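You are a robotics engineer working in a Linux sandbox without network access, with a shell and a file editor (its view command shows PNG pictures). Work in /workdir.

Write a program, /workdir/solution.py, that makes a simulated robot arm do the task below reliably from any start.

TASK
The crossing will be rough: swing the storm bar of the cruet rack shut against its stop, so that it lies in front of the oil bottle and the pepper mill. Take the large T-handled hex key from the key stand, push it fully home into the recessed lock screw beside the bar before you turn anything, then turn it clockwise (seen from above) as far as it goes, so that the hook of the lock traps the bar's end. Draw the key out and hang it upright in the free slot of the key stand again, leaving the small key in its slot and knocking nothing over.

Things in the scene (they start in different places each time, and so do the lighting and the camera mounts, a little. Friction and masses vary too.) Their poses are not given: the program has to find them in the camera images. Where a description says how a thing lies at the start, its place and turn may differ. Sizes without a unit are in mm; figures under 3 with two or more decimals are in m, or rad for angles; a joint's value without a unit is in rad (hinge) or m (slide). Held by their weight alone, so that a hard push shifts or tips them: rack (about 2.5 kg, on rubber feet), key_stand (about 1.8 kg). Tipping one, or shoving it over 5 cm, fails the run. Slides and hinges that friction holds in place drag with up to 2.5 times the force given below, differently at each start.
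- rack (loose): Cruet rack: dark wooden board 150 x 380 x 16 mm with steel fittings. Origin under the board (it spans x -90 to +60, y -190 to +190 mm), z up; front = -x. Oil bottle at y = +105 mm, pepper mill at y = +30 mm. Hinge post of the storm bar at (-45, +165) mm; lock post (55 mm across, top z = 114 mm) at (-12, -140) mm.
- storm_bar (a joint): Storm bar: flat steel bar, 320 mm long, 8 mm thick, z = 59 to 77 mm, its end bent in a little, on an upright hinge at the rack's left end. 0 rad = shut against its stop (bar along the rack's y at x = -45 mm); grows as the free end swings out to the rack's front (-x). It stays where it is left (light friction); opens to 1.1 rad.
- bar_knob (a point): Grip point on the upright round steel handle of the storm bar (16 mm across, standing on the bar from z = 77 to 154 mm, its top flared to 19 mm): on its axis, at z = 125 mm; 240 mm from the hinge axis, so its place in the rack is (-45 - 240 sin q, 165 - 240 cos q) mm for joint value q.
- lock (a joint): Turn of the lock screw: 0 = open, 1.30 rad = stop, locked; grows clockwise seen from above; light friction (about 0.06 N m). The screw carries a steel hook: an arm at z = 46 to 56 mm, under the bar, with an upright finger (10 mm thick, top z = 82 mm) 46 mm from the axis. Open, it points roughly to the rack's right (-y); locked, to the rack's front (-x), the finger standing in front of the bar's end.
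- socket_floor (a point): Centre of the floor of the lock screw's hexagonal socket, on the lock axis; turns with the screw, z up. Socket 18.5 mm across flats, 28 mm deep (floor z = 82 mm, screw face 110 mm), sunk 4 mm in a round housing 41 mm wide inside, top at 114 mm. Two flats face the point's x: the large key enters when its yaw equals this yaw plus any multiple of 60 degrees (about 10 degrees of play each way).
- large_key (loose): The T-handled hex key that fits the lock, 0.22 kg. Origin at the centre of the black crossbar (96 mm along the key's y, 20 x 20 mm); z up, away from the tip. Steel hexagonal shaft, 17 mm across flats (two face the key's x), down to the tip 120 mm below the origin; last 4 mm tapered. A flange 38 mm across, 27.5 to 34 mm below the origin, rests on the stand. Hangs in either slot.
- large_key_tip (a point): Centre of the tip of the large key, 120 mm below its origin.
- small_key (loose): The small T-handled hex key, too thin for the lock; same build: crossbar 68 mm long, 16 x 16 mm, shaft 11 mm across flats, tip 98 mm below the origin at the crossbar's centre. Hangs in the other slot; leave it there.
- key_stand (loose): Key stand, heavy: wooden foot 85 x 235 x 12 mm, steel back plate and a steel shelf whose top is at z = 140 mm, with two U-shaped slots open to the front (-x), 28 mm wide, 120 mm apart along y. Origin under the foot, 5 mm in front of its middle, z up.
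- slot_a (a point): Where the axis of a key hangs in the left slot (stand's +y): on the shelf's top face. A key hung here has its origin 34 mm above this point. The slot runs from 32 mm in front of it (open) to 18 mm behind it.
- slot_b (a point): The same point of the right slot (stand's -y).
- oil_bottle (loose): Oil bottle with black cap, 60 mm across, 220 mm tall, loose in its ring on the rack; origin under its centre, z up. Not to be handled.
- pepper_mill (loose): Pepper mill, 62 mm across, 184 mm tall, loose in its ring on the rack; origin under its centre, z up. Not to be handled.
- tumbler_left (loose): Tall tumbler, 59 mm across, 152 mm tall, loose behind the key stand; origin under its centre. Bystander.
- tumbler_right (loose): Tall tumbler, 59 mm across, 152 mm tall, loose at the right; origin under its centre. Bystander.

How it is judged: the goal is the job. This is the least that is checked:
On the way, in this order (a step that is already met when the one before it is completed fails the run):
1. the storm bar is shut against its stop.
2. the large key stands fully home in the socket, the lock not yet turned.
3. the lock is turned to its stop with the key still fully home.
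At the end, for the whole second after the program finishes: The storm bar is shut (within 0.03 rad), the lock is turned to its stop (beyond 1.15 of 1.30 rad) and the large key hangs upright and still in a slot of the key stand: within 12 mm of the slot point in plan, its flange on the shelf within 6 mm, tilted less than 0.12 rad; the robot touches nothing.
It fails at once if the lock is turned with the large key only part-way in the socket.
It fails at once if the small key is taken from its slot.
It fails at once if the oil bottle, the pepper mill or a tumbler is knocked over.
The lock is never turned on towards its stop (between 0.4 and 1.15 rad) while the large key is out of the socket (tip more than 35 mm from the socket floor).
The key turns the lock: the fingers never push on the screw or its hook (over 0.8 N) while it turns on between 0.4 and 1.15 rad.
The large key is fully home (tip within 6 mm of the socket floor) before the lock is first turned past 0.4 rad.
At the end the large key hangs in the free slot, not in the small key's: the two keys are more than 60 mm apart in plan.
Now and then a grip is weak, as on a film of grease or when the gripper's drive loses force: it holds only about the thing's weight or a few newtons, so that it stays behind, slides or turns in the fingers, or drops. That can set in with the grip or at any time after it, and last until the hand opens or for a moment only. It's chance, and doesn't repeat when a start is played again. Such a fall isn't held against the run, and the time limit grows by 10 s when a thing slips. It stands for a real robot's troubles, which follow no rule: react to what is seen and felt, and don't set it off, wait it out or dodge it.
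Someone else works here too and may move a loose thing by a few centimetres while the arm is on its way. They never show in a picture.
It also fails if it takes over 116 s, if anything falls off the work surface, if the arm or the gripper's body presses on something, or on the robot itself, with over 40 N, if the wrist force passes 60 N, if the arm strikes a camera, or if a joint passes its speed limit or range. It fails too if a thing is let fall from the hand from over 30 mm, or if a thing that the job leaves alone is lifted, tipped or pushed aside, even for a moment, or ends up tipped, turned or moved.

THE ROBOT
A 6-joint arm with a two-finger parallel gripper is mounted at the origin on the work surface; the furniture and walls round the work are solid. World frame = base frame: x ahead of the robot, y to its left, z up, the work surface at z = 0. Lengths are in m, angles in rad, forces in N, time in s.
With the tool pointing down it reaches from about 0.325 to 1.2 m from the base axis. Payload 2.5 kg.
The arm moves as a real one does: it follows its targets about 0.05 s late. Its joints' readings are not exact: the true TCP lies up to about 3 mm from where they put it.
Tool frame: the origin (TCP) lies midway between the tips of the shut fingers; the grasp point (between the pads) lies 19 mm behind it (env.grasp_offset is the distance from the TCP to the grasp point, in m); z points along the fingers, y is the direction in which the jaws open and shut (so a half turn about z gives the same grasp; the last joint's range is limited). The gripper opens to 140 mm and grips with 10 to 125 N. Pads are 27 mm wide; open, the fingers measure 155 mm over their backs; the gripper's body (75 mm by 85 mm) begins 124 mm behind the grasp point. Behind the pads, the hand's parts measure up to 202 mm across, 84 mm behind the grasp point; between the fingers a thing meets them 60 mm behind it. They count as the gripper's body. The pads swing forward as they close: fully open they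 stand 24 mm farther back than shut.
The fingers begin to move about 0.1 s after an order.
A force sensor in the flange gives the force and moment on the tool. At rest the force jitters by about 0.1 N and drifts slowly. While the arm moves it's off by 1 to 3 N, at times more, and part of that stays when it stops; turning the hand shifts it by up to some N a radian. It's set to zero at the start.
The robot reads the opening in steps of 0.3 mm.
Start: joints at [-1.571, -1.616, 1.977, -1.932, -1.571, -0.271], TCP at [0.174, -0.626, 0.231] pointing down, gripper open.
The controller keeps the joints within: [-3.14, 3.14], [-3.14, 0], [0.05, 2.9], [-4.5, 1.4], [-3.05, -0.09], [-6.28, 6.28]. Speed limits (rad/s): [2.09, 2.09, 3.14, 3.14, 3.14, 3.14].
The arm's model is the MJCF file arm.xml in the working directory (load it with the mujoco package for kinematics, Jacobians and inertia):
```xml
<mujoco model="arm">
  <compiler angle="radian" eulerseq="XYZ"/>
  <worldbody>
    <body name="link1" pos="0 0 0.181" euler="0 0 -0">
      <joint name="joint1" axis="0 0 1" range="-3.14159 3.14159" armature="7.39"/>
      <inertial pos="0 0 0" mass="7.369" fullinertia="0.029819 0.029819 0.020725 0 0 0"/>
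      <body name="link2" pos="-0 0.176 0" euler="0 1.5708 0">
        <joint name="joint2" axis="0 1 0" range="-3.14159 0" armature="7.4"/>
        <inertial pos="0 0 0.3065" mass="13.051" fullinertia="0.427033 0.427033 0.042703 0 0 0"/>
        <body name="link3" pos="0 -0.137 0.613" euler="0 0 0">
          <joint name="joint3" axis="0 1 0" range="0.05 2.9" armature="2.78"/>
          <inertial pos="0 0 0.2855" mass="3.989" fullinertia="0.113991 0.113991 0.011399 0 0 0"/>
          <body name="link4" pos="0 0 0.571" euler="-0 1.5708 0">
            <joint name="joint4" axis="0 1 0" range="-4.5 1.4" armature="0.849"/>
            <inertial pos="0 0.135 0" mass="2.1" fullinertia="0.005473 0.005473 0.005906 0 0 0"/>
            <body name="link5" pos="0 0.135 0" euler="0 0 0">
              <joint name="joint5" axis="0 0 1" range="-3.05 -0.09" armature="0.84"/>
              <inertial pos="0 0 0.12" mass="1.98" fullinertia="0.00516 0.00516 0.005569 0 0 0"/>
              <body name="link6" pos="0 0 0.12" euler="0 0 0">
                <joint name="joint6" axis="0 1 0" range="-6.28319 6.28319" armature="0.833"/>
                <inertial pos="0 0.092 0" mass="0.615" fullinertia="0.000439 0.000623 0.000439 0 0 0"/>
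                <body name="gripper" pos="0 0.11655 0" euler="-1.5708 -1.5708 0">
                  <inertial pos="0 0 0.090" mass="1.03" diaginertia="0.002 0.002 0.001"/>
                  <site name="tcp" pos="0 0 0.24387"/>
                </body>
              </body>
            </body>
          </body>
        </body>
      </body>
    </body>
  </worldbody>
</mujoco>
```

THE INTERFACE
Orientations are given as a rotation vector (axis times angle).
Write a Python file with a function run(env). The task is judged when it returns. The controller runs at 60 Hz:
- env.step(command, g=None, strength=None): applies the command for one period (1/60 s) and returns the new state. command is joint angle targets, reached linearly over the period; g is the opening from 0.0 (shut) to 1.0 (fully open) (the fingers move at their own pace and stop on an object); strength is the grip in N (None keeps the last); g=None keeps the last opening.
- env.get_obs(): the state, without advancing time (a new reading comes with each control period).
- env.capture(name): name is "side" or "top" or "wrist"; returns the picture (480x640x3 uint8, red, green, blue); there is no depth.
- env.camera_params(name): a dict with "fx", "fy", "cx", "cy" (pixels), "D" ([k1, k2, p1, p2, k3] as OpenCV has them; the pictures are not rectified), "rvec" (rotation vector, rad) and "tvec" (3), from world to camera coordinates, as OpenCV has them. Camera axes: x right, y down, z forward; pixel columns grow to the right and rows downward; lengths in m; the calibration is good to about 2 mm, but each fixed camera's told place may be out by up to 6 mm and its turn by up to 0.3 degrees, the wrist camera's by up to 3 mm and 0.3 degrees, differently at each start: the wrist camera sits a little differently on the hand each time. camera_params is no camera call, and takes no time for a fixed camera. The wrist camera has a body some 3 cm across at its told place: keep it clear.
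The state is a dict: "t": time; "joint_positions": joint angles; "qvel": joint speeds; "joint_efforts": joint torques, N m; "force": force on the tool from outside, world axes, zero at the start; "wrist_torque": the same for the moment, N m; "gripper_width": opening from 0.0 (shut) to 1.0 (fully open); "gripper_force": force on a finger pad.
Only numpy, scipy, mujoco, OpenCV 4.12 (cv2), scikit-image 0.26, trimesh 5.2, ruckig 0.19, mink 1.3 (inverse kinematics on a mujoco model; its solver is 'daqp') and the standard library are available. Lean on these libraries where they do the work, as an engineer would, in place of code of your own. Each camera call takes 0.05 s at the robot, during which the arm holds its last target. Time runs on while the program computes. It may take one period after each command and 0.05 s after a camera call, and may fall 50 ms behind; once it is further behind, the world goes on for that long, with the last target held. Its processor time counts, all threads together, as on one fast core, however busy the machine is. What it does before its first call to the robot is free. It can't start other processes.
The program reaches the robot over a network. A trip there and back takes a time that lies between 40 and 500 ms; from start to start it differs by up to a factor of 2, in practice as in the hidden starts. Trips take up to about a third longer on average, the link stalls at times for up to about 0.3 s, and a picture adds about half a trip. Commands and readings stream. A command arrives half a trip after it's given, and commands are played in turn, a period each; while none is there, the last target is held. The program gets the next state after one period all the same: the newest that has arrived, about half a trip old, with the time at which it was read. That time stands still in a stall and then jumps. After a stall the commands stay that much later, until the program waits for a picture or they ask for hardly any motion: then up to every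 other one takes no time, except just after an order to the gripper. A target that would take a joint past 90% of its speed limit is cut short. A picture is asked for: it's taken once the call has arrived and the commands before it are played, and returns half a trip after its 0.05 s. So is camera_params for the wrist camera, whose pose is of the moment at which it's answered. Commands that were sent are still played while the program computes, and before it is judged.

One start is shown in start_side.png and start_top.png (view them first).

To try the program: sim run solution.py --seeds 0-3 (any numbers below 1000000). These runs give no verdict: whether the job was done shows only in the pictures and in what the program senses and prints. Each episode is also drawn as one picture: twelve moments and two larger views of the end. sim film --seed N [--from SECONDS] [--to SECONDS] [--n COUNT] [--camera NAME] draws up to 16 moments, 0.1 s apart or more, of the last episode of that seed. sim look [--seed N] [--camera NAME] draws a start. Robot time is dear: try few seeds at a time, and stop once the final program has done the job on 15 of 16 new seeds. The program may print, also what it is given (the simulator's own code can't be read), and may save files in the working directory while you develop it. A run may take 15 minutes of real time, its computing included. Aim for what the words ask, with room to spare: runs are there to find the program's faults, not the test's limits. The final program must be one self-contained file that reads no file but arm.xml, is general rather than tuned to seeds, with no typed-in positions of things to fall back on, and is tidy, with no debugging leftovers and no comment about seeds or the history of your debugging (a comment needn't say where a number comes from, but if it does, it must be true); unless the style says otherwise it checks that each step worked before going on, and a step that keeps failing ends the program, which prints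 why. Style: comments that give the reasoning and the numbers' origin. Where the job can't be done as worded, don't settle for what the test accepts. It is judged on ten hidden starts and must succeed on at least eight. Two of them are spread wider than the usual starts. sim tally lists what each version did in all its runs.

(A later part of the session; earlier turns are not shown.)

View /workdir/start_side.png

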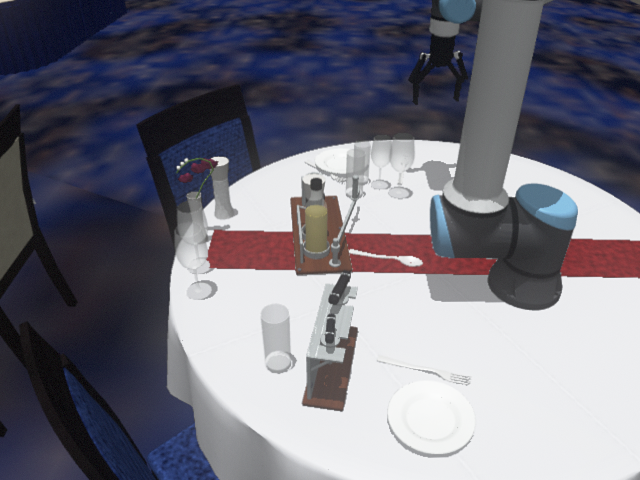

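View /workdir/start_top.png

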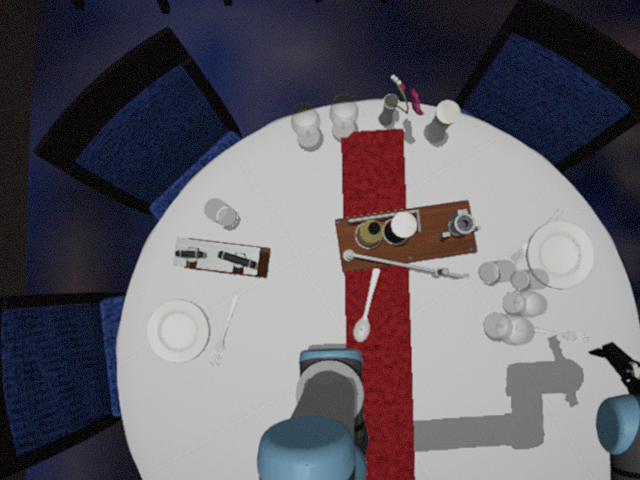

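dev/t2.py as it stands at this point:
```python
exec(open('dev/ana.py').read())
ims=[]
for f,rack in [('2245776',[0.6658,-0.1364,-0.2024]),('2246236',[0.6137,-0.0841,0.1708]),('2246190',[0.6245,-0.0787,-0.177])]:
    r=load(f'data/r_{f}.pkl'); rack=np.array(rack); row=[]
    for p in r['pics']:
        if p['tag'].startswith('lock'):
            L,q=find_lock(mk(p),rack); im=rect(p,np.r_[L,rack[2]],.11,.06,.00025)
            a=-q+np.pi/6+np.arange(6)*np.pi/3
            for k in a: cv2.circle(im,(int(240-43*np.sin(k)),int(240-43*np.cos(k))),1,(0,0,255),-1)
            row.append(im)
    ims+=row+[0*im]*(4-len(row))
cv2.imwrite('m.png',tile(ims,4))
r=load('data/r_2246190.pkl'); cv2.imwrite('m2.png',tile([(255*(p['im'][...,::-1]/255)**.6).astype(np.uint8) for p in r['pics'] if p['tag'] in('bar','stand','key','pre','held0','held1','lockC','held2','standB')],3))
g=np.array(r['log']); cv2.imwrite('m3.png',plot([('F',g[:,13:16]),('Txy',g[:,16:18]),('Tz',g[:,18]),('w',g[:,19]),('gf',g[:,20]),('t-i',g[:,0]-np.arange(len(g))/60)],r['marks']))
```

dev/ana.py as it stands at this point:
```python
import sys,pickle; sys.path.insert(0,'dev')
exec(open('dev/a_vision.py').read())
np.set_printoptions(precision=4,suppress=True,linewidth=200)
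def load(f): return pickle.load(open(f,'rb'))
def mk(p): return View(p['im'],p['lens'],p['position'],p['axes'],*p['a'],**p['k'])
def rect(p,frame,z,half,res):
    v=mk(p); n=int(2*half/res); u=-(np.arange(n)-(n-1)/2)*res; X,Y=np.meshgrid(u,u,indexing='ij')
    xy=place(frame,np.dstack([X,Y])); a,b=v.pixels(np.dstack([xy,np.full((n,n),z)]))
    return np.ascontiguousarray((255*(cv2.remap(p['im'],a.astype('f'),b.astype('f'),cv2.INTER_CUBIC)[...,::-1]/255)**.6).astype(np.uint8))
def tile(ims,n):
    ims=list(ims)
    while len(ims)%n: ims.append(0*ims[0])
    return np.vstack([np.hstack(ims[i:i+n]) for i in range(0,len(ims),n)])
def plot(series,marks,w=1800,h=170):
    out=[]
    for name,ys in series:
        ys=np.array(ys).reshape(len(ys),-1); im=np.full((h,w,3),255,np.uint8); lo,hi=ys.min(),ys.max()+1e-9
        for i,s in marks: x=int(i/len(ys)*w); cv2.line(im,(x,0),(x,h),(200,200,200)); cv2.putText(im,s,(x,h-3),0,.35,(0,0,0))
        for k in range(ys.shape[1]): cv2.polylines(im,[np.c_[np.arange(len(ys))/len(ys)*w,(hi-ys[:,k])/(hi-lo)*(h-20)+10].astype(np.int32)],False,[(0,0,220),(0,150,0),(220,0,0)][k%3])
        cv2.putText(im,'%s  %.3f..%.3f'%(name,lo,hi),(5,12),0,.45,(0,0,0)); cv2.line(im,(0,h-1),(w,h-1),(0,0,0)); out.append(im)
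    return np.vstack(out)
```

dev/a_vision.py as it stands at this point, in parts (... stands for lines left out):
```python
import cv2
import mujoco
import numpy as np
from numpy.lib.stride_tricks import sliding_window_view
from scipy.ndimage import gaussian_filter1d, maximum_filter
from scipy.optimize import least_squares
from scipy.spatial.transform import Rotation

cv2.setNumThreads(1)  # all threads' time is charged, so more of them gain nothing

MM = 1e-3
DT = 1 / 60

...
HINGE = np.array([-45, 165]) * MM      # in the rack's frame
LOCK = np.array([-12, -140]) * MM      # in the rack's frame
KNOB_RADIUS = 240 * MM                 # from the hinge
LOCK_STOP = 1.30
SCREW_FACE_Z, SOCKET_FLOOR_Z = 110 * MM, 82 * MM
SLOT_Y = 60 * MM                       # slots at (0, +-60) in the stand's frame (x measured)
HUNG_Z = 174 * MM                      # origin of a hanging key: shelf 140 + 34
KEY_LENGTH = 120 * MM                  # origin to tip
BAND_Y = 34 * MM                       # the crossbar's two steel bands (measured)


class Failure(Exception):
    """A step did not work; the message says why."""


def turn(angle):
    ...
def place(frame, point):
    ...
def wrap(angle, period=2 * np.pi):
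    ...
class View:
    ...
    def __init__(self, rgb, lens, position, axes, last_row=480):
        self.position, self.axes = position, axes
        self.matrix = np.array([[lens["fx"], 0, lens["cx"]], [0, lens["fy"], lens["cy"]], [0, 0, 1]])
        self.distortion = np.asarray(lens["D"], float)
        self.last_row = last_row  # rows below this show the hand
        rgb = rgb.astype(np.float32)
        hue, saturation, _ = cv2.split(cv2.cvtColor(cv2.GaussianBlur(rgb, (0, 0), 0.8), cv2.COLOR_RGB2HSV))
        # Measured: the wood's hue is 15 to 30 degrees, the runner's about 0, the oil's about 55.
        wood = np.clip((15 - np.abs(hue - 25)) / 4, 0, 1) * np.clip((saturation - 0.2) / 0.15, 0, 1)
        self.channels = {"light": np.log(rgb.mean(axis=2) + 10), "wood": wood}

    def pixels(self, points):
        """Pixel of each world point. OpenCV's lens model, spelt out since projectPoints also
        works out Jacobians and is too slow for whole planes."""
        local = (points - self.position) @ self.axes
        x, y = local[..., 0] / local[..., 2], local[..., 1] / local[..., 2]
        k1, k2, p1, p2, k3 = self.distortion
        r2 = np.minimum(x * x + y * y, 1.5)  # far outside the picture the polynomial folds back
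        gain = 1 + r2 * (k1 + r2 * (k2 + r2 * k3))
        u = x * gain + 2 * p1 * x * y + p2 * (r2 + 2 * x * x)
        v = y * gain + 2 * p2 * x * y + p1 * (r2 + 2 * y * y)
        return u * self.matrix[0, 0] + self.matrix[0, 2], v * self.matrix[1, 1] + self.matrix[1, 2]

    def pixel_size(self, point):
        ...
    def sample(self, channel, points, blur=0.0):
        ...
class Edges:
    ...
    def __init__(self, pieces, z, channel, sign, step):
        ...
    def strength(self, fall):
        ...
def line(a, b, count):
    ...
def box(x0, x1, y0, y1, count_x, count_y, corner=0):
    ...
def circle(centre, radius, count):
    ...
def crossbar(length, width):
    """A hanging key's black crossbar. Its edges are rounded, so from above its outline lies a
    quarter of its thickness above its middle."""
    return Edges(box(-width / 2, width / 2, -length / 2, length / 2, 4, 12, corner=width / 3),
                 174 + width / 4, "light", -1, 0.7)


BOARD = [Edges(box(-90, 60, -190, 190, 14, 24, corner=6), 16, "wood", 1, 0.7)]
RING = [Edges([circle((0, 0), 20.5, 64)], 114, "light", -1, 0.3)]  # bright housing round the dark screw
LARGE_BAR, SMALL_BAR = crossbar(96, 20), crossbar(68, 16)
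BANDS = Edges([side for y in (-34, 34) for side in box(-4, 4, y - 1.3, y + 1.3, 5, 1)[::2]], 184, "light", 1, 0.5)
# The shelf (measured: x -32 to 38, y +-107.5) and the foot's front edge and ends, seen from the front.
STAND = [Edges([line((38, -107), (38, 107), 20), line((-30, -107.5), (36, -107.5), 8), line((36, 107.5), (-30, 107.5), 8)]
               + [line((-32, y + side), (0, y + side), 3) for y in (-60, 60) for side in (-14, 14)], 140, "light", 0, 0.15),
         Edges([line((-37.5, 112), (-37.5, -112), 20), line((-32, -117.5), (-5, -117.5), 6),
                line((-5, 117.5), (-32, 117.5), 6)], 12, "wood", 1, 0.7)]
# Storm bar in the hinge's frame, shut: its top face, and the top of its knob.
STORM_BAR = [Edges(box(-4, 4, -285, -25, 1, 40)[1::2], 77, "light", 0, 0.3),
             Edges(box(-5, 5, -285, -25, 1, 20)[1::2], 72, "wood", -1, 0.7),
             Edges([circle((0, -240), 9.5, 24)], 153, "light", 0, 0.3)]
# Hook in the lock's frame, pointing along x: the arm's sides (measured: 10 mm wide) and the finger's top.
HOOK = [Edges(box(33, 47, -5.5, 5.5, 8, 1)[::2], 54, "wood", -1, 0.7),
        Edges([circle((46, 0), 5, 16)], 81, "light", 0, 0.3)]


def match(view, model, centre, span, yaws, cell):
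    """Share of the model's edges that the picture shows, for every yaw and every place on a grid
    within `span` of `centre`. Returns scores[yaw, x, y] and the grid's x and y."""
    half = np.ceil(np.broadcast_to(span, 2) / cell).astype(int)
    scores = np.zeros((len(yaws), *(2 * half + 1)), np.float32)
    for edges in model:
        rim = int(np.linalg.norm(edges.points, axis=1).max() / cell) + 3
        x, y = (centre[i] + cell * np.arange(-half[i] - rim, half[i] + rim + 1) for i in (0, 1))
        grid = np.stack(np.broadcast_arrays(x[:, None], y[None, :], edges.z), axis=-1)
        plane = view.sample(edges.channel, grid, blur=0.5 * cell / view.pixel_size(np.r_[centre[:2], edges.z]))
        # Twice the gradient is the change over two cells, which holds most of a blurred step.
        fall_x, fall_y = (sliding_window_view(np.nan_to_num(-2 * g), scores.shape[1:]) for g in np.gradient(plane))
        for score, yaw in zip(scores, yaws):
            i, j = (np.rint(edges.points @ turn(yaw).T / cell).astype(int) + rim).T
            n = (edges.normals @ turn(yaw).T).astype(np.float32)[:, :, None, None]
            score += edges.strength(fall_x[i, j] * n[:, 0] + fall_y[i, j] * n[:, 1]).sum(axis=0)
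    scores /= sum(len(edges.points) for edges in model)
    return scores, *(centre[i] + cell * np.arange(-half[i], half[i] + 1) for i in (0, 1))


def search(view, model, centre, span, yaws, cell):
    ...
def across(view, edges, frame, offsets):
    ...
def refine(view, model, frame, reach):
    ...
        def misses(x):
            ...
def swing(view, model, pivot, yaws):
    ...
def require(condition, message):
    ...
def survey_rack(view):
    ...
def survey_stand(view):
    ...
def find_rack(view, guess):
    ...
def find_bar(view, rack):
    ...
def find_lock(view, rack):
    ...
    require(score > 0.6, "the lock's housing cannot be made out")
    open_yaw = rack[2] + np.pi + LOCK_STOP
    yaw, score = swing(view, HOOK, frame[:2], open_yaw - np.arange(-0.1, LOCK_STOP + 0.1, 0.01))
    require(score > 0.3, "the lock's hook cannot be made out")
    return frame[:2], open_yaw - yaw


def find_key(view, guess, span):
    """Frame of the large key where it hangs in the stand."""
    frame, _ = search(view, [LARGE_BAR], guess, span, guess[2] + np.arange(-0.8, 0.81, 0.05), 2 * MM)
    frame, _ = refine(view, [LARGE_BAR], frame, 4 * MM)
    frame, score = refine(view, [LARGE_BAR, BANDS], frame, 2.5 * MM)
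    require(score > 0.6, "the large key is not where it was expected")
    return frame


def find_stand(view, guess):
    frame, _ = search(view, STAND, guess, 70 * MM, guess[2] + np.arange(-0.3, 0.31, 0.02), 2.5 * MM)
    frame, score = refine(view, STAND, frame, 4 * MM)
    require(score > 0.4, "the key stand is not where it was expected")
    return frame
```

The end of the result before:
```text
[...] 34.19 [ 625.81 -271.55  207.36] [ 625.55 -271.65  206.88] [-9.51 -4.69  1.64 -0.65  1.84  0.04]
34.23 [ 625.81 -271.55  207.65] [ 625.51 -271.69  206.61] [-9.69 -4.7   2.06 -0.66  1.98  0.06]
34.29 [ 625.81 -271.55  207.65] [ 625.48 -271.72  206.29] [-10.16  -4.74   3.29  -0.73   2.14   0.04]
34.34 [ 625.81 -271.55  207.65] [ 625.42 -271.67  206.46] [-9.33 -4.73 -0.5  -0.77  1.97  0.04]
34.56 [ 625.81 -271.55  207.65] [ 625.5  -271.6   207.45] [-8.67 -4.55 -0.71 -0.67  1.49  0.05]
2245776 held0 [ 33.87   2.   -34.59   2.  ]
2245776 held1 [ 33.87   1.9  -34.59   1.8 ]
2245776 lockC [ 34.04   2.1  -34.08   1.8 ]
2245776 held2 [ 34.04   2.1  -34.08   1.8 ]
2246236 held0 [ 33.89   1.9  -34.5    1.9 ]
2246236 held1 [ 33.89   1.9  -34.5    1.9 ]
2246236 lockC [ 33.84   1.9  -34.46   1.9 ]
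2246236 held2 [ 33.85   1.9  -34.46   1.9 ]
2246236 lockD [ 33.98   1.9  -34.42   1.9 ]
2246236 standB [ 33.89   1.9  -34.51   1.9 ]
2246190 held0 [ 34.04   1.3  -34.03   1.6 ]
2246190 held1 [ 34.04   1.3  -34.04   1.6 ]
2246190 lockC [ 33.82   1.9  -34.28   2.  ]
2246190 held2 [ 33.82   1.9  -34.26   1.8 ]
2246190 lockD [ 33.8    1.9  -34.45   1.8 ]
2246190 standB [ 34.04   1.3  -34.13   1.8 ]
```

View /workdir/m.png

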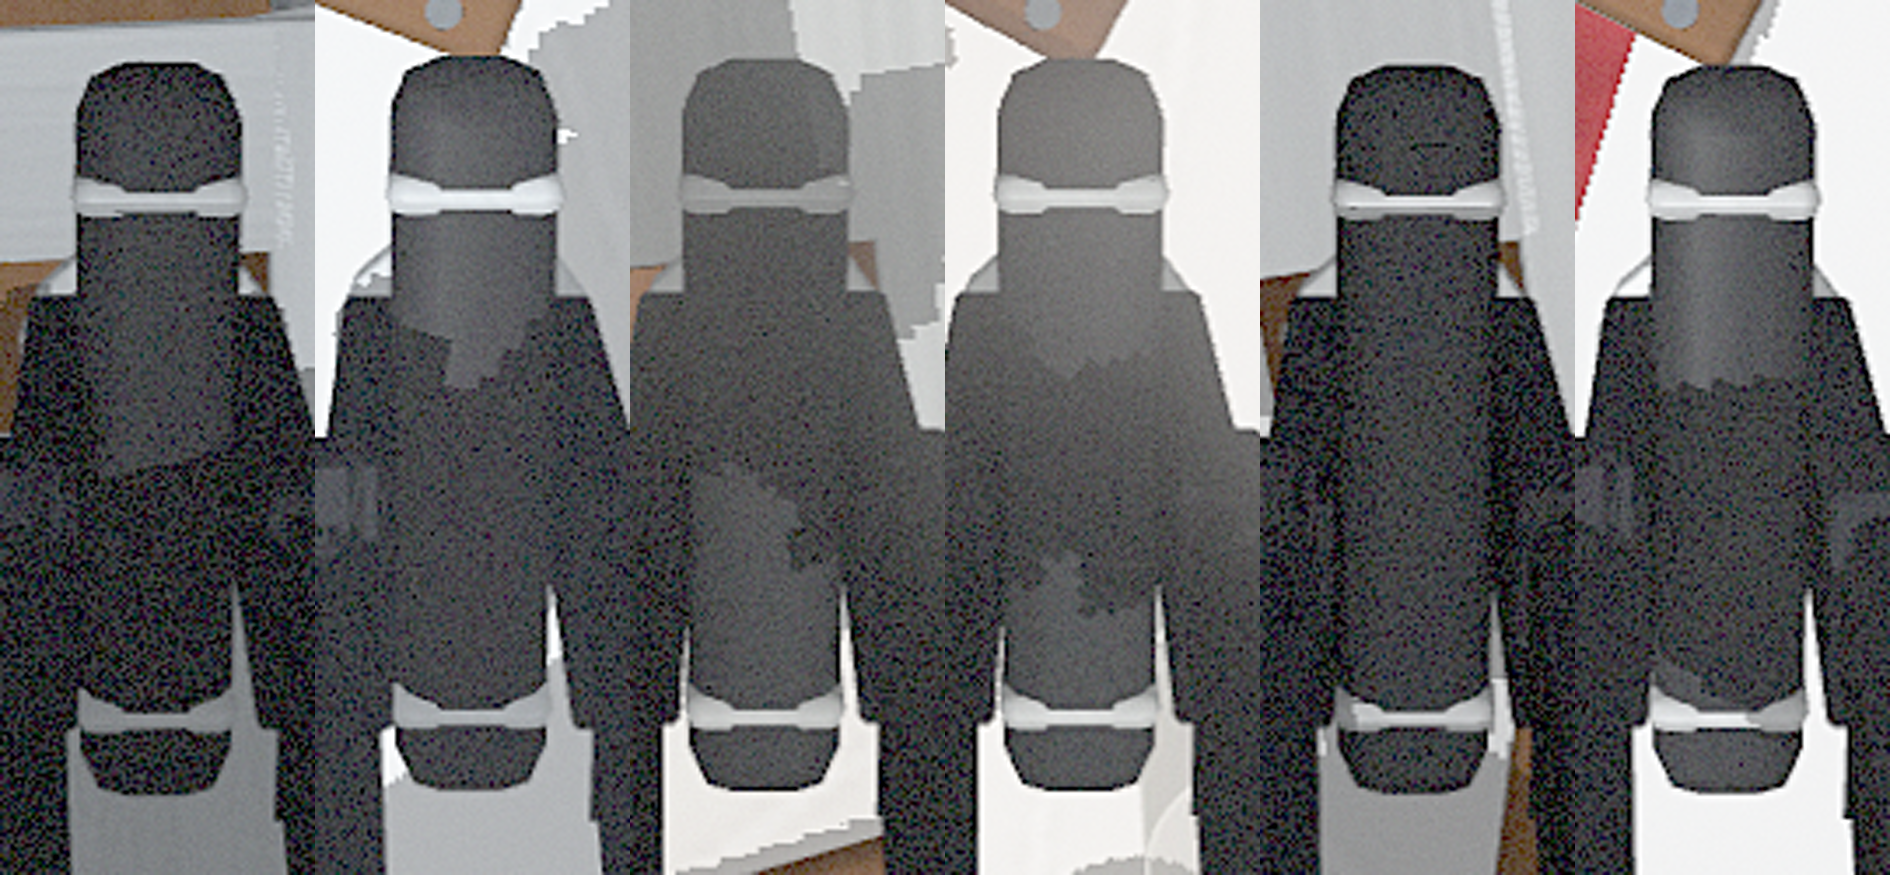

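```bash
cd /workdir; cat > dev/pl.py <<'E'
exec(open('dev/ana.py').read())
r=load(sys.argv[1]); g=np.array(r['log']); mm=r['marks']; t0,t1=float(sys.argv[2]),float(sys.argv[3]); a,b=np.searchsorted(g[:,0],[t0,t1]); g=g[a:b]
m=mujoco.MjModel.from_xml_path('arm.xml'); d=mujoco.MjData(m)
def fk(q): d.qpos[:]=q; mujoco.mj_kinematics(m,d); return d.site_xpos[0].copy()
P=np.array([fk(x[7:13]) for x in g]); mk_=[(i-a,s) for i,s in mm if a<=i<b]+[(np.searchsorted(g[:,0],t),'%d'%t) for t in range(int(t0)+1,int(t1),max(1,int((t1-t0)/20)))]
cv2.imwrite('m3.png',plot([('F',g[:,13:16]),('Txy',g[:,16:18]),('Tz',g[:,18]),('w',g[:,19]*140),('gf',g[:,20]),('p',P-P[0]),('t-i',g[:,0]-np.arange(len(g))/60)],mk_,h=150))
E
python dev/pl.py data/r_2245776.pkl 25 35
```

View /workdir/m3.png

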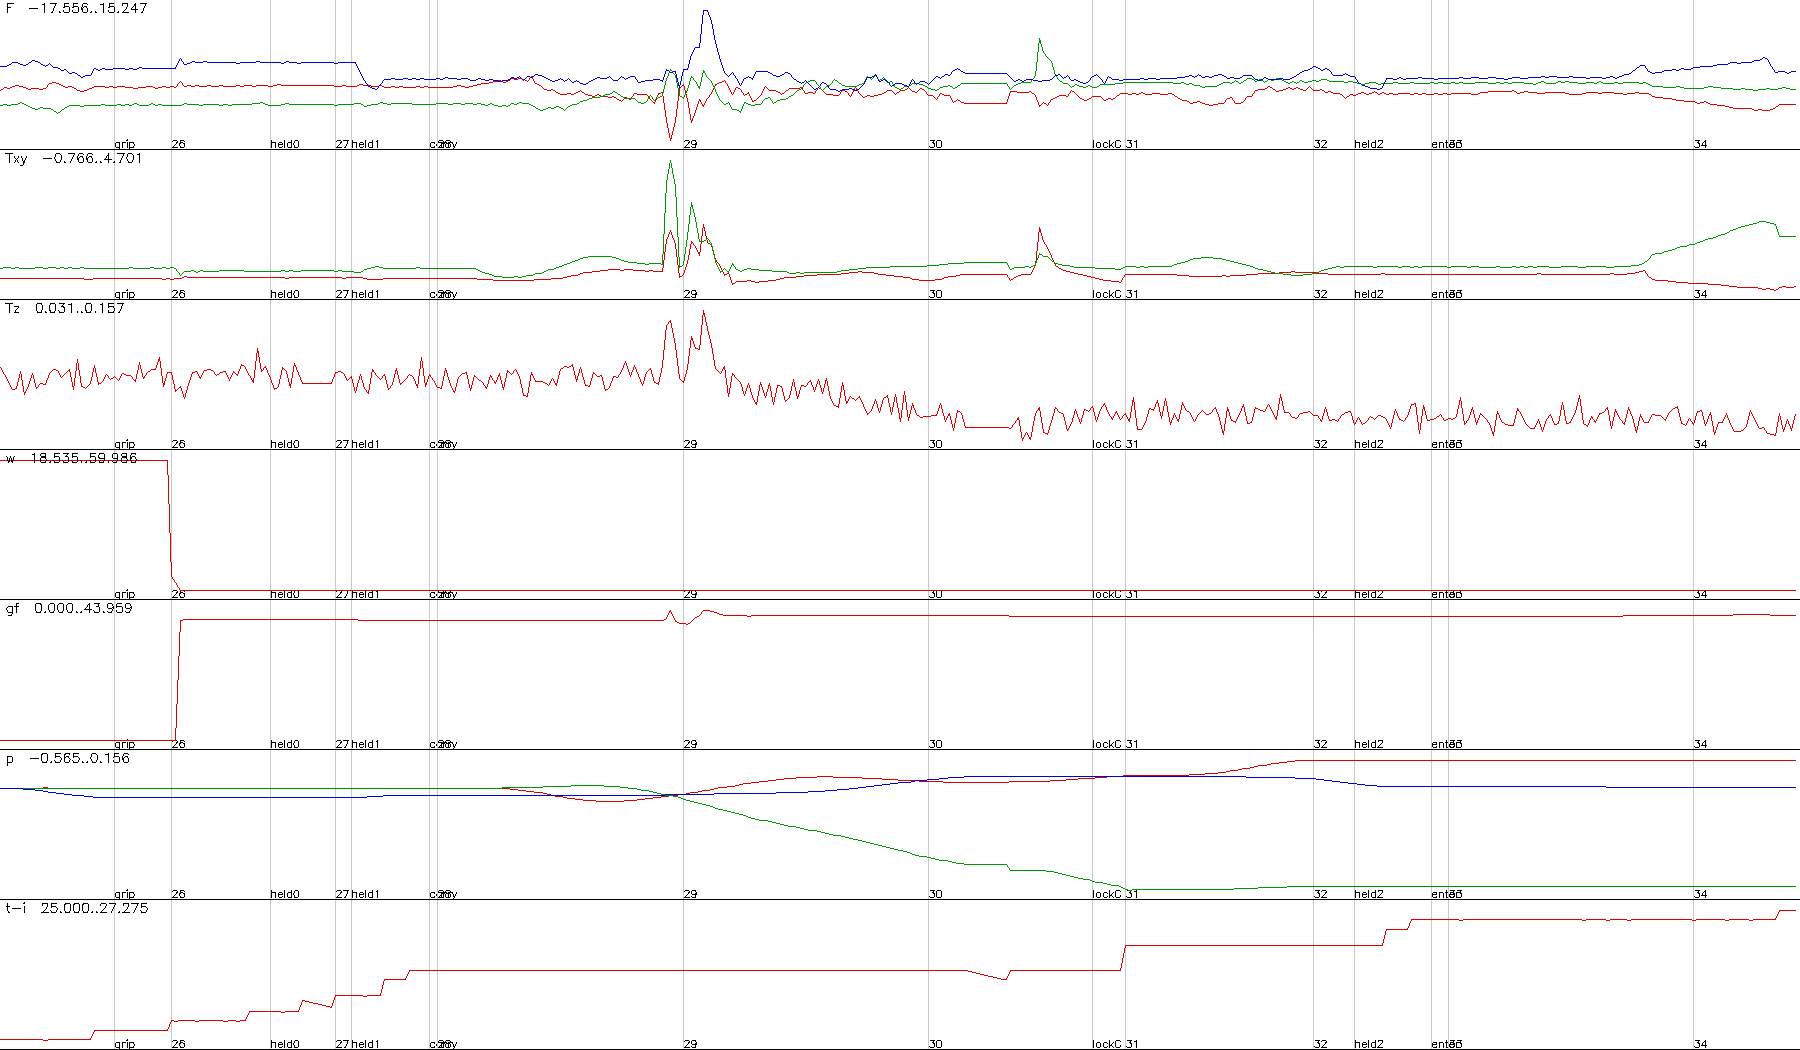

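```bash
cd /workdir; cat > dev/t4.py <<'E'
exec(open('dev/ana.py').read())
import glob
for f in ['2245776','2246236','2246190']:
    r=load(f'data/r_{f}.pkl'); g=np.array(r['log']); M={s:i for i,s in r['marks']}
    print(f,'bar run torque',np.linalg.norm(g[M['probe']-20:M['probe']+30,16:18].mean(0)-g[M['push']-20:M['push'],16:18].mean(0)), 'T at rest',[g[M[k]+7,16:19].round(3) for k in ('bar','lockA','lockB','key')])
    if 'stop' in M:
        i=np.arange(M['turn'],M['out'],12); print(np.c_[g[i,12]-g[M['turn'],12],g[i,18]-g[M['turn'],18]].round(2).tolist())
HK={'old':HOOK,
 'new':[Edges(box(32,41,-5,5,8,1)[::2],55,"wood",-1,.7),Edges([circle((46,0),6.5,24)],58,"wood",-1,.7),Edges([circle((46,0),6.5,24)],58,"light",0,.4),Edges([circle((46,0),4.7,16)],81,"light",0,.4)]}
for f,rack in [('2245776',[0.6658,-0.1364,-0.2024]),('2246236',[0.6137,-0.0841,0.1708]),('2246190',[0.6245,-0.0787,-0.177])]:
    r=load(f'data/r_{f}.pkl'); rack=np.array(rack)
    for p in r['pics']:
        if p['tag'].startswith('lock'):
            v=mk(p); L,q=find_lock(v,rack); out=[]
            for H in HK.values():
              for w in (1.5,1.0):
                qs=np.arange(-.1,1.45,.01); offs=np.array([-w,w])*v.pixel_size(np.r_[L,.06])
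                s=np.array([np.concatenate([e.strength(-np.diff(across(v,e,np.r_[L,rack[2]+np.pi+1.3-q],offs)[0])[:,0]) for e in H]).mean() for q in qs]); s=gaussian_filter1d(s,2.)
                k=s.argmax(); out+=['%.2f %.2f/%.2f'%(qs[k],s[k],s[np.abs(qs-qs[k])>.15].max())]
            print(f,p['tag'],out)
E
python dev/t4.py
```

```text
2245776 bar run torque 0.26410673306860316 T at rest [array([-0.078, -0.11 , -0.   ]), array([ 0.035, -0.151,  0.   ]), array([-0.309,  0.146,  0.102]), array([-0.248, -0.01 ,  0.095])]
2246236 bar run torque 0.2839271784117291 T at rest [array([-0.004,  0.03 , -0.022]), array([ 0.084, -0.067, -0.023]), array([0.022, 0.015, 0.071]), array([-0.102, -0.232,  0.081])]
[[0.0, 0.0], [-0.0, -0.01], [0.0, -0.0], [0.02, -0.01], [0.06, -0.0], [0.16, 0.0], [0.28, 0.08], [0.44, 0.11], [0.62, 0.12], [0.8, 0.09], [0.96, 0.09], [1.1, 0.08], [1.19, 0.09], [1.25, 0.05], [1.27, 0.07], [1.27, 0.06], [1.27, 0.08], [1.29, 0.06], [1.31, 0.09], [1.34, 0.07], [1.36, 0.06], [1.39, 0.06], [1.41, 0.06], [1.43, 0.05], [1.46, 0.05], [1.48, 0.06], [1.51, 0.05], [1.53, 0.06], [1.55, 0.09], [1.58, 0.15], [1.6, 0.18], [1.63, 0.2], [1.65, 0.24], [1.67, 0.25], [1.67, 0.24], [1.67, 0.22], [1.52, -0.04]]
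2246190 bar run torque 0.17463635529314095 T at rest [array([ 0.004, -0.009,  0.026]), array([ 0.089, -0.132,  0.02 ]), array([-0.029, -0.01 ,  0.022]), array([-0.097, -0.228,  0.019])]
[[0.0, 0.0], [-0.0, -0.01], [0.0, 0.0], [0.03, 0.01], [0.1, -0.01], [0.21, 0.04], [0.35, 0.14], [0.52, 0.15], [0.7, 0.14], [0.87, 0.14], [1.02, 0.14], [1.14, 0.13], [1.21, 0.14], [1.24, 0.13], [1.25, 0.12], [1.25, 0.13], [1.25, 0.13], [1.29, 0.13], [1.32, 0.13], [1.35, 0.15], [1.38, 0.11], [1.41, 0.14], [1.45, 0.12], [1.48, 0.14], [1.51, 0.14], [1.54, 0.25], [1.58, 0.31], [1.61, 0.35], [1.64, 0.36], [1.65, 0.37], [1.65, 0.37], [1.6, -0.03]]
2245776 lockA ['0.15 0.47/0.25', '0.15 0.40/0.24', '0.16 0.40/0.18', '0.16 0.35/0.16']
2245776 lockB ['0.15 0.65/0.30', '0.14 0.59/0.25', '0.15 0.52/0.26', '0.15 0.45/0.22']
2245776 lockC ['0.14 0.65/0.29', '0.14 0.58/0.24', '0.16 0.52/0.24', '0.15 0.46/0.21']
2246236 lockA ['0.03 0.53/0.33', '0.04 0.48/0.28', '0.10 0.37/0.24', '0.03 0.32/0.20']
2246236 lockB ['0.04 0.58/0.31', '0.04 0.51/0.27', '0.11 0.41/0.24', '0.03 0.34/0.20']
2246236 lockC ['0.03 0.56/0.33', '0.04 0.50/0.29', '0.02 0.37/0.25', '0.03 0.33/0.21']
2246236 lockD ['1.27 0.61/0.23', '1.28 0.55/0.19', '1.27 0.57/0.22', '1.27 0.48/0.18']
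2246190 lockA ['0.06 0.73/0.33', '0.06 0.61/0.30', '0.07 0.57/0.28', '0.08 0.46/0.25']
2246190 lockB ['0.06 0.74/0.33', '0.06 0.62/0.31', '0.07 0.55/0.27', '0.08 0.46/0.24']
2246190 lockC ['0.05 0.72/0.30', '0.06 0.61/0.28', '0.07 0.55/0.26', '0.08 0.46/0.23']
2246190 lockD ['1.27 0.62/0.22', '1.27 0.54/0.22', '1.28 0.56/0.21', '1.27 0.45/0.18']
```

```bash
cd /workdir; cat > dev/t5.py <<'E'
exec(open('dev/ana.py').read())
ims=[];w=[]
for f,rack,tag in [('2245776',[0.6658,-0.1364,-0.2024],'lockA'),('2246236',[0.6137,-0.0841,0.1708],'lockA'),('2246236',[0.6144,-0.0841,0.1693],'lockD'),('2246190',[0.6245,-0.0787,-0.177],'lockD')]:
    r=load(f'data/r_{f}.pkl'); rack=np.array(rack); p=[p for p in r['pics'] if p['tag']==tag][0]; v=mk(p)
    L,q=find_lock(v,rack); yaw=rack[2]+np.pi+1.3-q; fr=np.r_[place(np.r_[L,yaw],(.04,0)),yaw]
    im=rect(p,fr,.056,.024,.0001); 
    p2=dict(p); p2['im']=np.dstack([(v.channels['wood']*255).astype(np.uint8)]*3); im2=rect(p2,fr,.056,.024,.0001)
    for i in (im,im2):
        for k in range(-20,21,5): cv2.line(i,(240+k*10,0),(240+k*10,480),(0,0,255) if k else (0,255,0),1) if abs(k)<=5 else None; cv2.line(i,(0,240+k*10),(20,240+k*10),(0,0,255))
    ims.append(im); w.append(im2)
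cv2.imwrite('m.png',tile(ims+w,4))
E
python dev/t5.py
```

View /workdir/m.png

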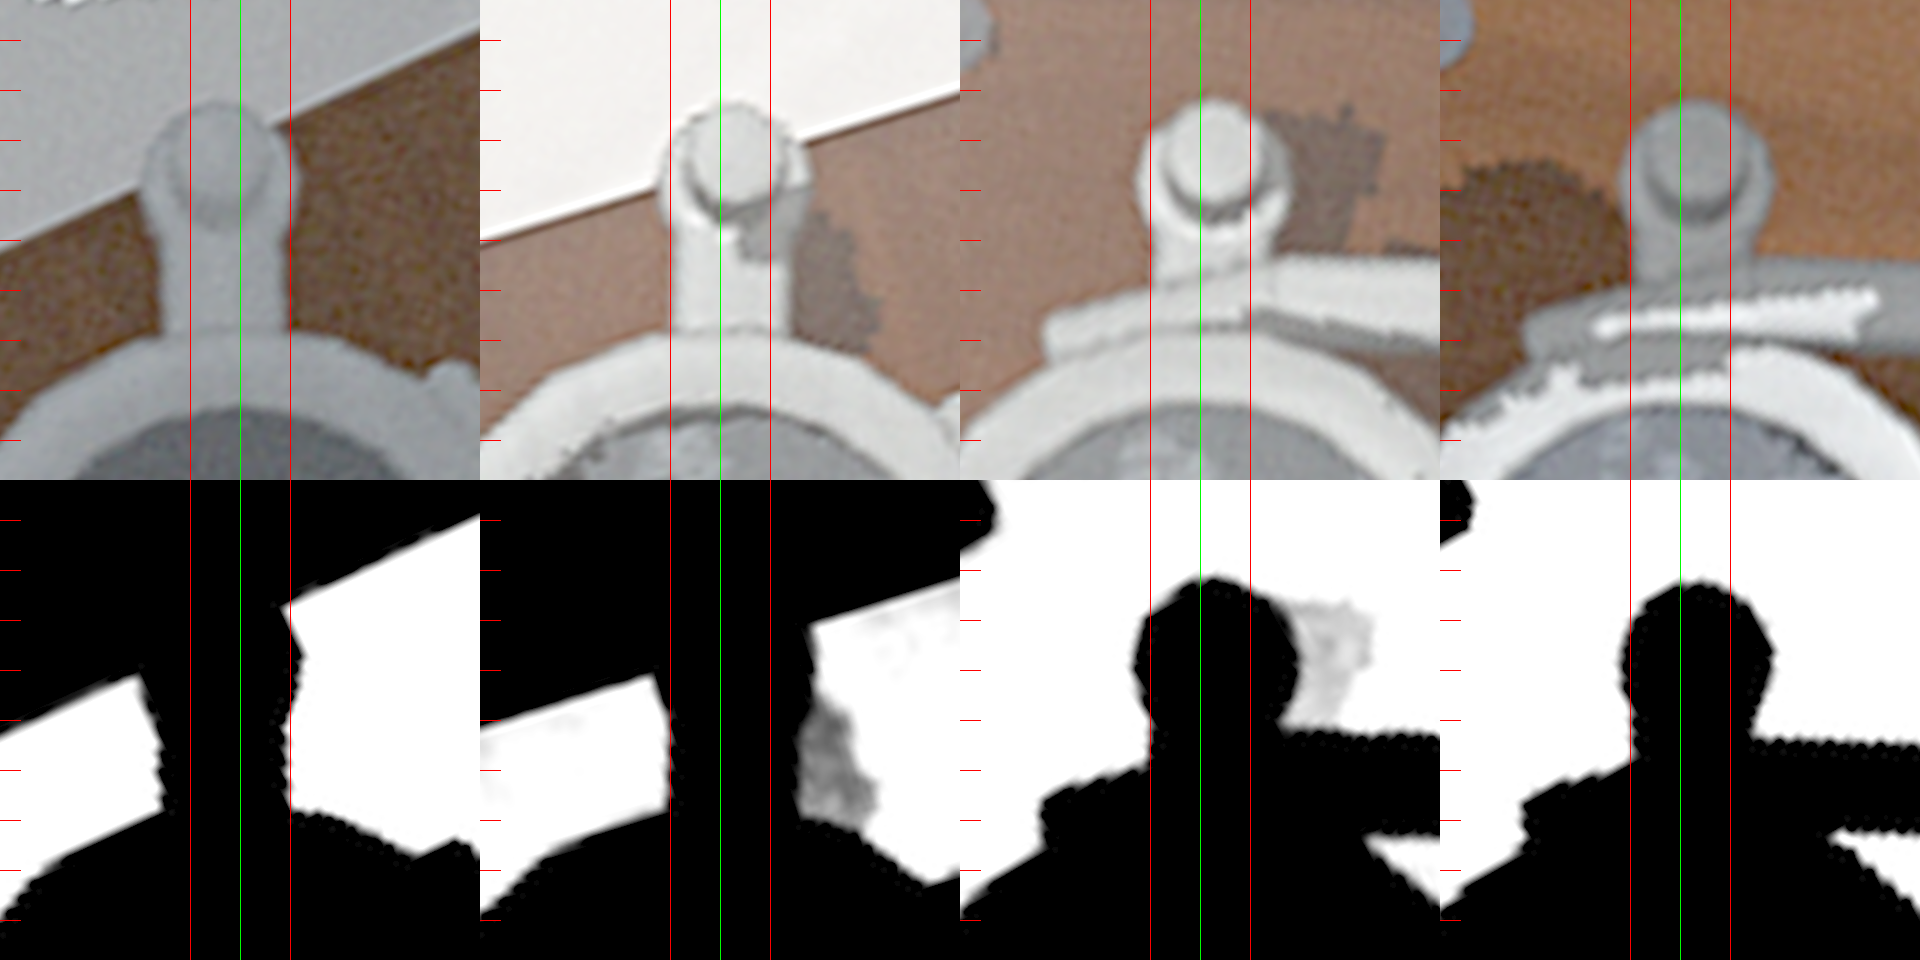

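```bash
cd /workdir; python - <<'E'
s=open('dev/a_vision.py').read()
a=s.index("# Hook in the lock's frame"); b=s.index("def match(")
s=s[:a]+'''# Hook in the lock's frame, pointing along x (measured: arm 12 mm wide, a 16 mm boss under the finger).
HOOK = [Edges(box(32, 40, -6.3, 6.3, 8, 1)[::2] + [circle((46, 0), 8, 20)], 56, "wood", -1, 0.7),
        Edges([circle((46, 0), 7.7, 12)], 56, "light", 0, 0.3)]


'''+s[b:]
s=s.replace("np.clip((saturation - 0.2) / 0.15, 0, 1)","np.clip((saturation - 0.14) / 0.12, 0, 1)")
a=s.index("def find_key("); b=s.index("def find_stand(")
s=s[:a]+'''def find_key(view, guess, span, height=HUNG_Z):
    """Frame of the large key, upright with its origin at `height`."""
    view = view.lowered(height - HUNG_Z)
    frame, _ = search(view, [LARGE_BAR], guess, span, guess[2] + np.arange(-0.8, 0.81, 0.05), 2 * MM)
    frame, _ = refine(view, [LARGE_BAR], frame, 4 * MM)
    frame, outline = refine(view, [LARGE_BAR, BANDS], frame, 2.5 * MM)
    # The bands' spacing tells the large key from the small one.
    _, bands = swing(view, [BANDS], frame[:2], frame[2:])
    require(outline > 0.6 and bands > 0.4, "the large key is not where it was expected")
    return frame


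'''+s[b:]
s=s.replace('''    def pixels(self''','''    def lowered(self, height):
        """The same picture, of a world that lies `height` lower."""
        view = copy.copy(self)
        view.position = self.position - (0, 0, height)
        return view

    def pixels(self''').replace("import cv2\n","import copy\n\nimport cv2\n",1)
s+='''
def sight_held_key(view, hand_position, hand_axes):
    """The crossbar between the fingers, as it appears in the plane where its top belongs:
    tool x of the near and the far band, and its width just behind the near band."""
    def top_plane(x, y):
        local = np.stack(np.broadcast_arrays(x[:, None], y[None, :], -GRIP_DEPTH - 10 * MM), axis=-1)
        return view.sample("light", hand_position + local @ hand_axes.T)

    step = 0.1 * MM
    x = np.arange(-62 * MM, 62 * MM, step)
    light = gaussian_filter1d(np.nan_to_num(top_plane(x, np.linspace(-3, 3, 9) * MM).mean(axis=1)), 2)
    # A band is brighter than the black 3 mm to either side of it.
    ridge = light - np.maximum(np.roll(light, 30), np.roll(light, -30))
    peaks = [k for k in find_peaks(ridge, height=0.25, distance=40)[0] if 40 < k < len(x) - 40]
    pairs = [(a, b) for a in peaks for b in peaks if 50 * MM < x[a] - x[b] < 85 * MM]
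    require(pairs, "the key's bands cannot be seen between the fingers")
    slope, bands = np.gradient(light), []
    for k in max(pairs, key=lambda pair: ridge[list(pair)].min()):
        # Midway between its edges, which shading shifts less than it does the brightest line.
        bands.append((x[k - 25 + slope[k - 25:k].argmax()] + x[k + slope[k:k + 25].argmin()]) / 2)
    y = np.arange(-15 * MM, 15 * MM, step / 2)
    slope = gaussian_filter1d(top_plane(bands[0] - np.linspace(3, 7, 12) * MM, y).mean(axis=0), 5, order=1)
    left, right = y < -6 * MM, y > 6 * MM
    return np.array([*bands, y[right][slope[right].argmax()] - y[left][slope[left].argmin()]])


def slip_of(sight, seated, camera):
    """How far the key has moved in the fingers since the sight `seated`: its origin's shift along the
    tool's x and z, and its lean (the tip towards +x is positive). The jaws allow no other motion.
    Each band lies on its ray from the camera; the width gives the near one's range and the bands'
    known spacing the far one's."""
    eye = np.array([camera[0], camera[2] + GRIP_DEPTH + 10 * MM])
    near_ray, far_ray = (np.array([x, 0.0]) - eye for x in sight[:2])
    spacing = seated[0] - seated[1]
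    near = near_ray * seated[2] / sight[2]
    far_ray /= np.linalg.norm(far_ray)
    foot = near @ far_ray
    far = far_ray * (foot + np.sqrt(max(spacing ** 2 - near @ near + foot ** 2, 0.0)))
    lean = np.arctan2(far[1] - near[1], near[0] - far[0])
    top = eye + (near + far) / 2 - (seated[:2].mean(), 0)
    return np.r_[top + 10 * MM * np.array([np.sin(lean), np.cos(lean) - 1]), lean]

'''
s=s.replace("from scipy.spatial","from scipy.signal import find_peaks\nfrom scipy.spatial")
s=s.replace("BAND_Y = 34 * MM                       # the crossbar's two steel bands (measured)\n","GRIP_DEPTH = 19 * MM                   # grasp point behind the TCP; the key's origin is held there\n")
open('dev/a_vision.py','w').write(s)
E
cat > dev/t6.py <<'E'
exec(open('dev/ana.py').read())
m=mujoco.MjModel.from_xml_path('arm.xml'); d=mujoco.MjData(m)
def fk(q): d.qpos[:]=q; mujoco.mj_kinematics(m,d); return d.site_xpos[0].copy(), d.site_xmat[0].reshape(3,3).copy()
for f,rack in [('2245776',[0.6658,-0.1364,-0.2024]),('2246236',[0.6137,-0.0841,0.1708]),('2246190',[0.6245,-0.0787,-0.177])]:
    r=load(f'data/r_{f}.pkl'); g=np.array(r['log']); ref=None
    for p in r['pics']:
        if p['tag'] in('held0','held1','lockC','held2','lockD','standB'):
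            v=View(p['im'],p['lens'],p['position'],p['axes']); tp,R=fk(g[p['i']-1,1:7]); s=sight_held_key(v,tp,R); ref=s if ref is None else ref
            sl=slip_of(s,ref,R.T@(v.position-tp)); print(f,p['tag'],s*1000,sl*[1000,1000,57.3],'tip %.1f'%(1000*sl[0]+120*sl[2]))
        if p['tag'].startswith('lock'): print('     q',find_lock(mk(p),np.array(rack))[1])
E
python dev/t6.py
```

```text
     q 0.1200000000000001
     q 0.1299999999999999
2245776 held0 [ 33.65 -34.75  19.05] [-0.  0.  0.] tip 0.0
2245776 held1 [ 33.7  -34.65  22.15] [  9.9455 -20.7829  11.3319] tip 33.7
2245776 lockC [ 34.   -34.15  19.45] [ 1.8177 -2.7151  2.1868] tip 6.4
     q 0.1299999999999999
2245776 held2 [ 34.   -34.15  19.45] [ 1.8177 -2.715   2.1867] tip 6.4
     q 0.07000000000000028
     q 0.07000000000000028
2246236 held0 [ 33.85 -34.55  19.4 ] [ 0. -0. -0.] tip -0.0
2246236 held1 [ 33.85 -34.55  22.6 ] [  9.9395 -21.0431  11.4364] tip 33.9
2246236 lockC [ 33.85 -34.55  19.35] [-0.1747  0.3596 -0.242 ] tip -0.7
     q 0.07000000000000028
2246236 held2 [ 33.85 -34.55  19.5 ] [ 0.3477 -0.7172  0.4753] tip 1.3
2246236 lockD [ 33.85 -34.55  19.15] [-0.8794  1.8045 -1.2402] tip -3.5
     q 1.299999999999999
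2246236 standB [ 33.85 -34.55  19.35] [-0.1747  0.3596 -0.242 ] tip -0.7
     q 0.04999999999999982
     q 0.05999999999999961
2246190 held0 [ 33.7  -34.15  19.05] [-0.  0.  0.] tip 0.0
2246190 held1 [ 33.7  -34.15  21.45] [  7.8883 -16.5091   9.2501] tip 27.3
2246190 lockC [ 33.7 -34.2  19. ] [-0.1918  0.3267 -0.3152] tip -0.9
     q 0.04999999999999982
2246190 held2 [ 33.7 -34.2  19.1] [ 0.1673 -0.4073  0.1748] tip 0.5
2246190 lockD [ 33.75 -34.3   19.1 ] [ 0.1813 -0.5285 -0.03  ] tip 0.1
     q 1.2899999999999991
2246190 standB [ 33.7 -34.2  19. ] [-0.1918  0.3267 -0.3152] tip -0.9
```

```bash
cd /workdir; cat > dev/t7.py <<'E'
exec(open('dev/ana.py').read())
cr=[]
for f in ['2245776','2246236','2246190']:
    r=load(f'data/r_{f}.pkl')
    for p in r['pics']:
        if p['tag'] in('held0','held1','lockC','standB'): cr.append(cv2.resize(p['im'][200:290,300:370,::-1],None,fx=5,fy=5,interpolation=cv2.INTER_NEAREST))
cv2.imwrite('m.png',tile(cr,6))
E
python dev/t7.py
```

View /workdir/m.png

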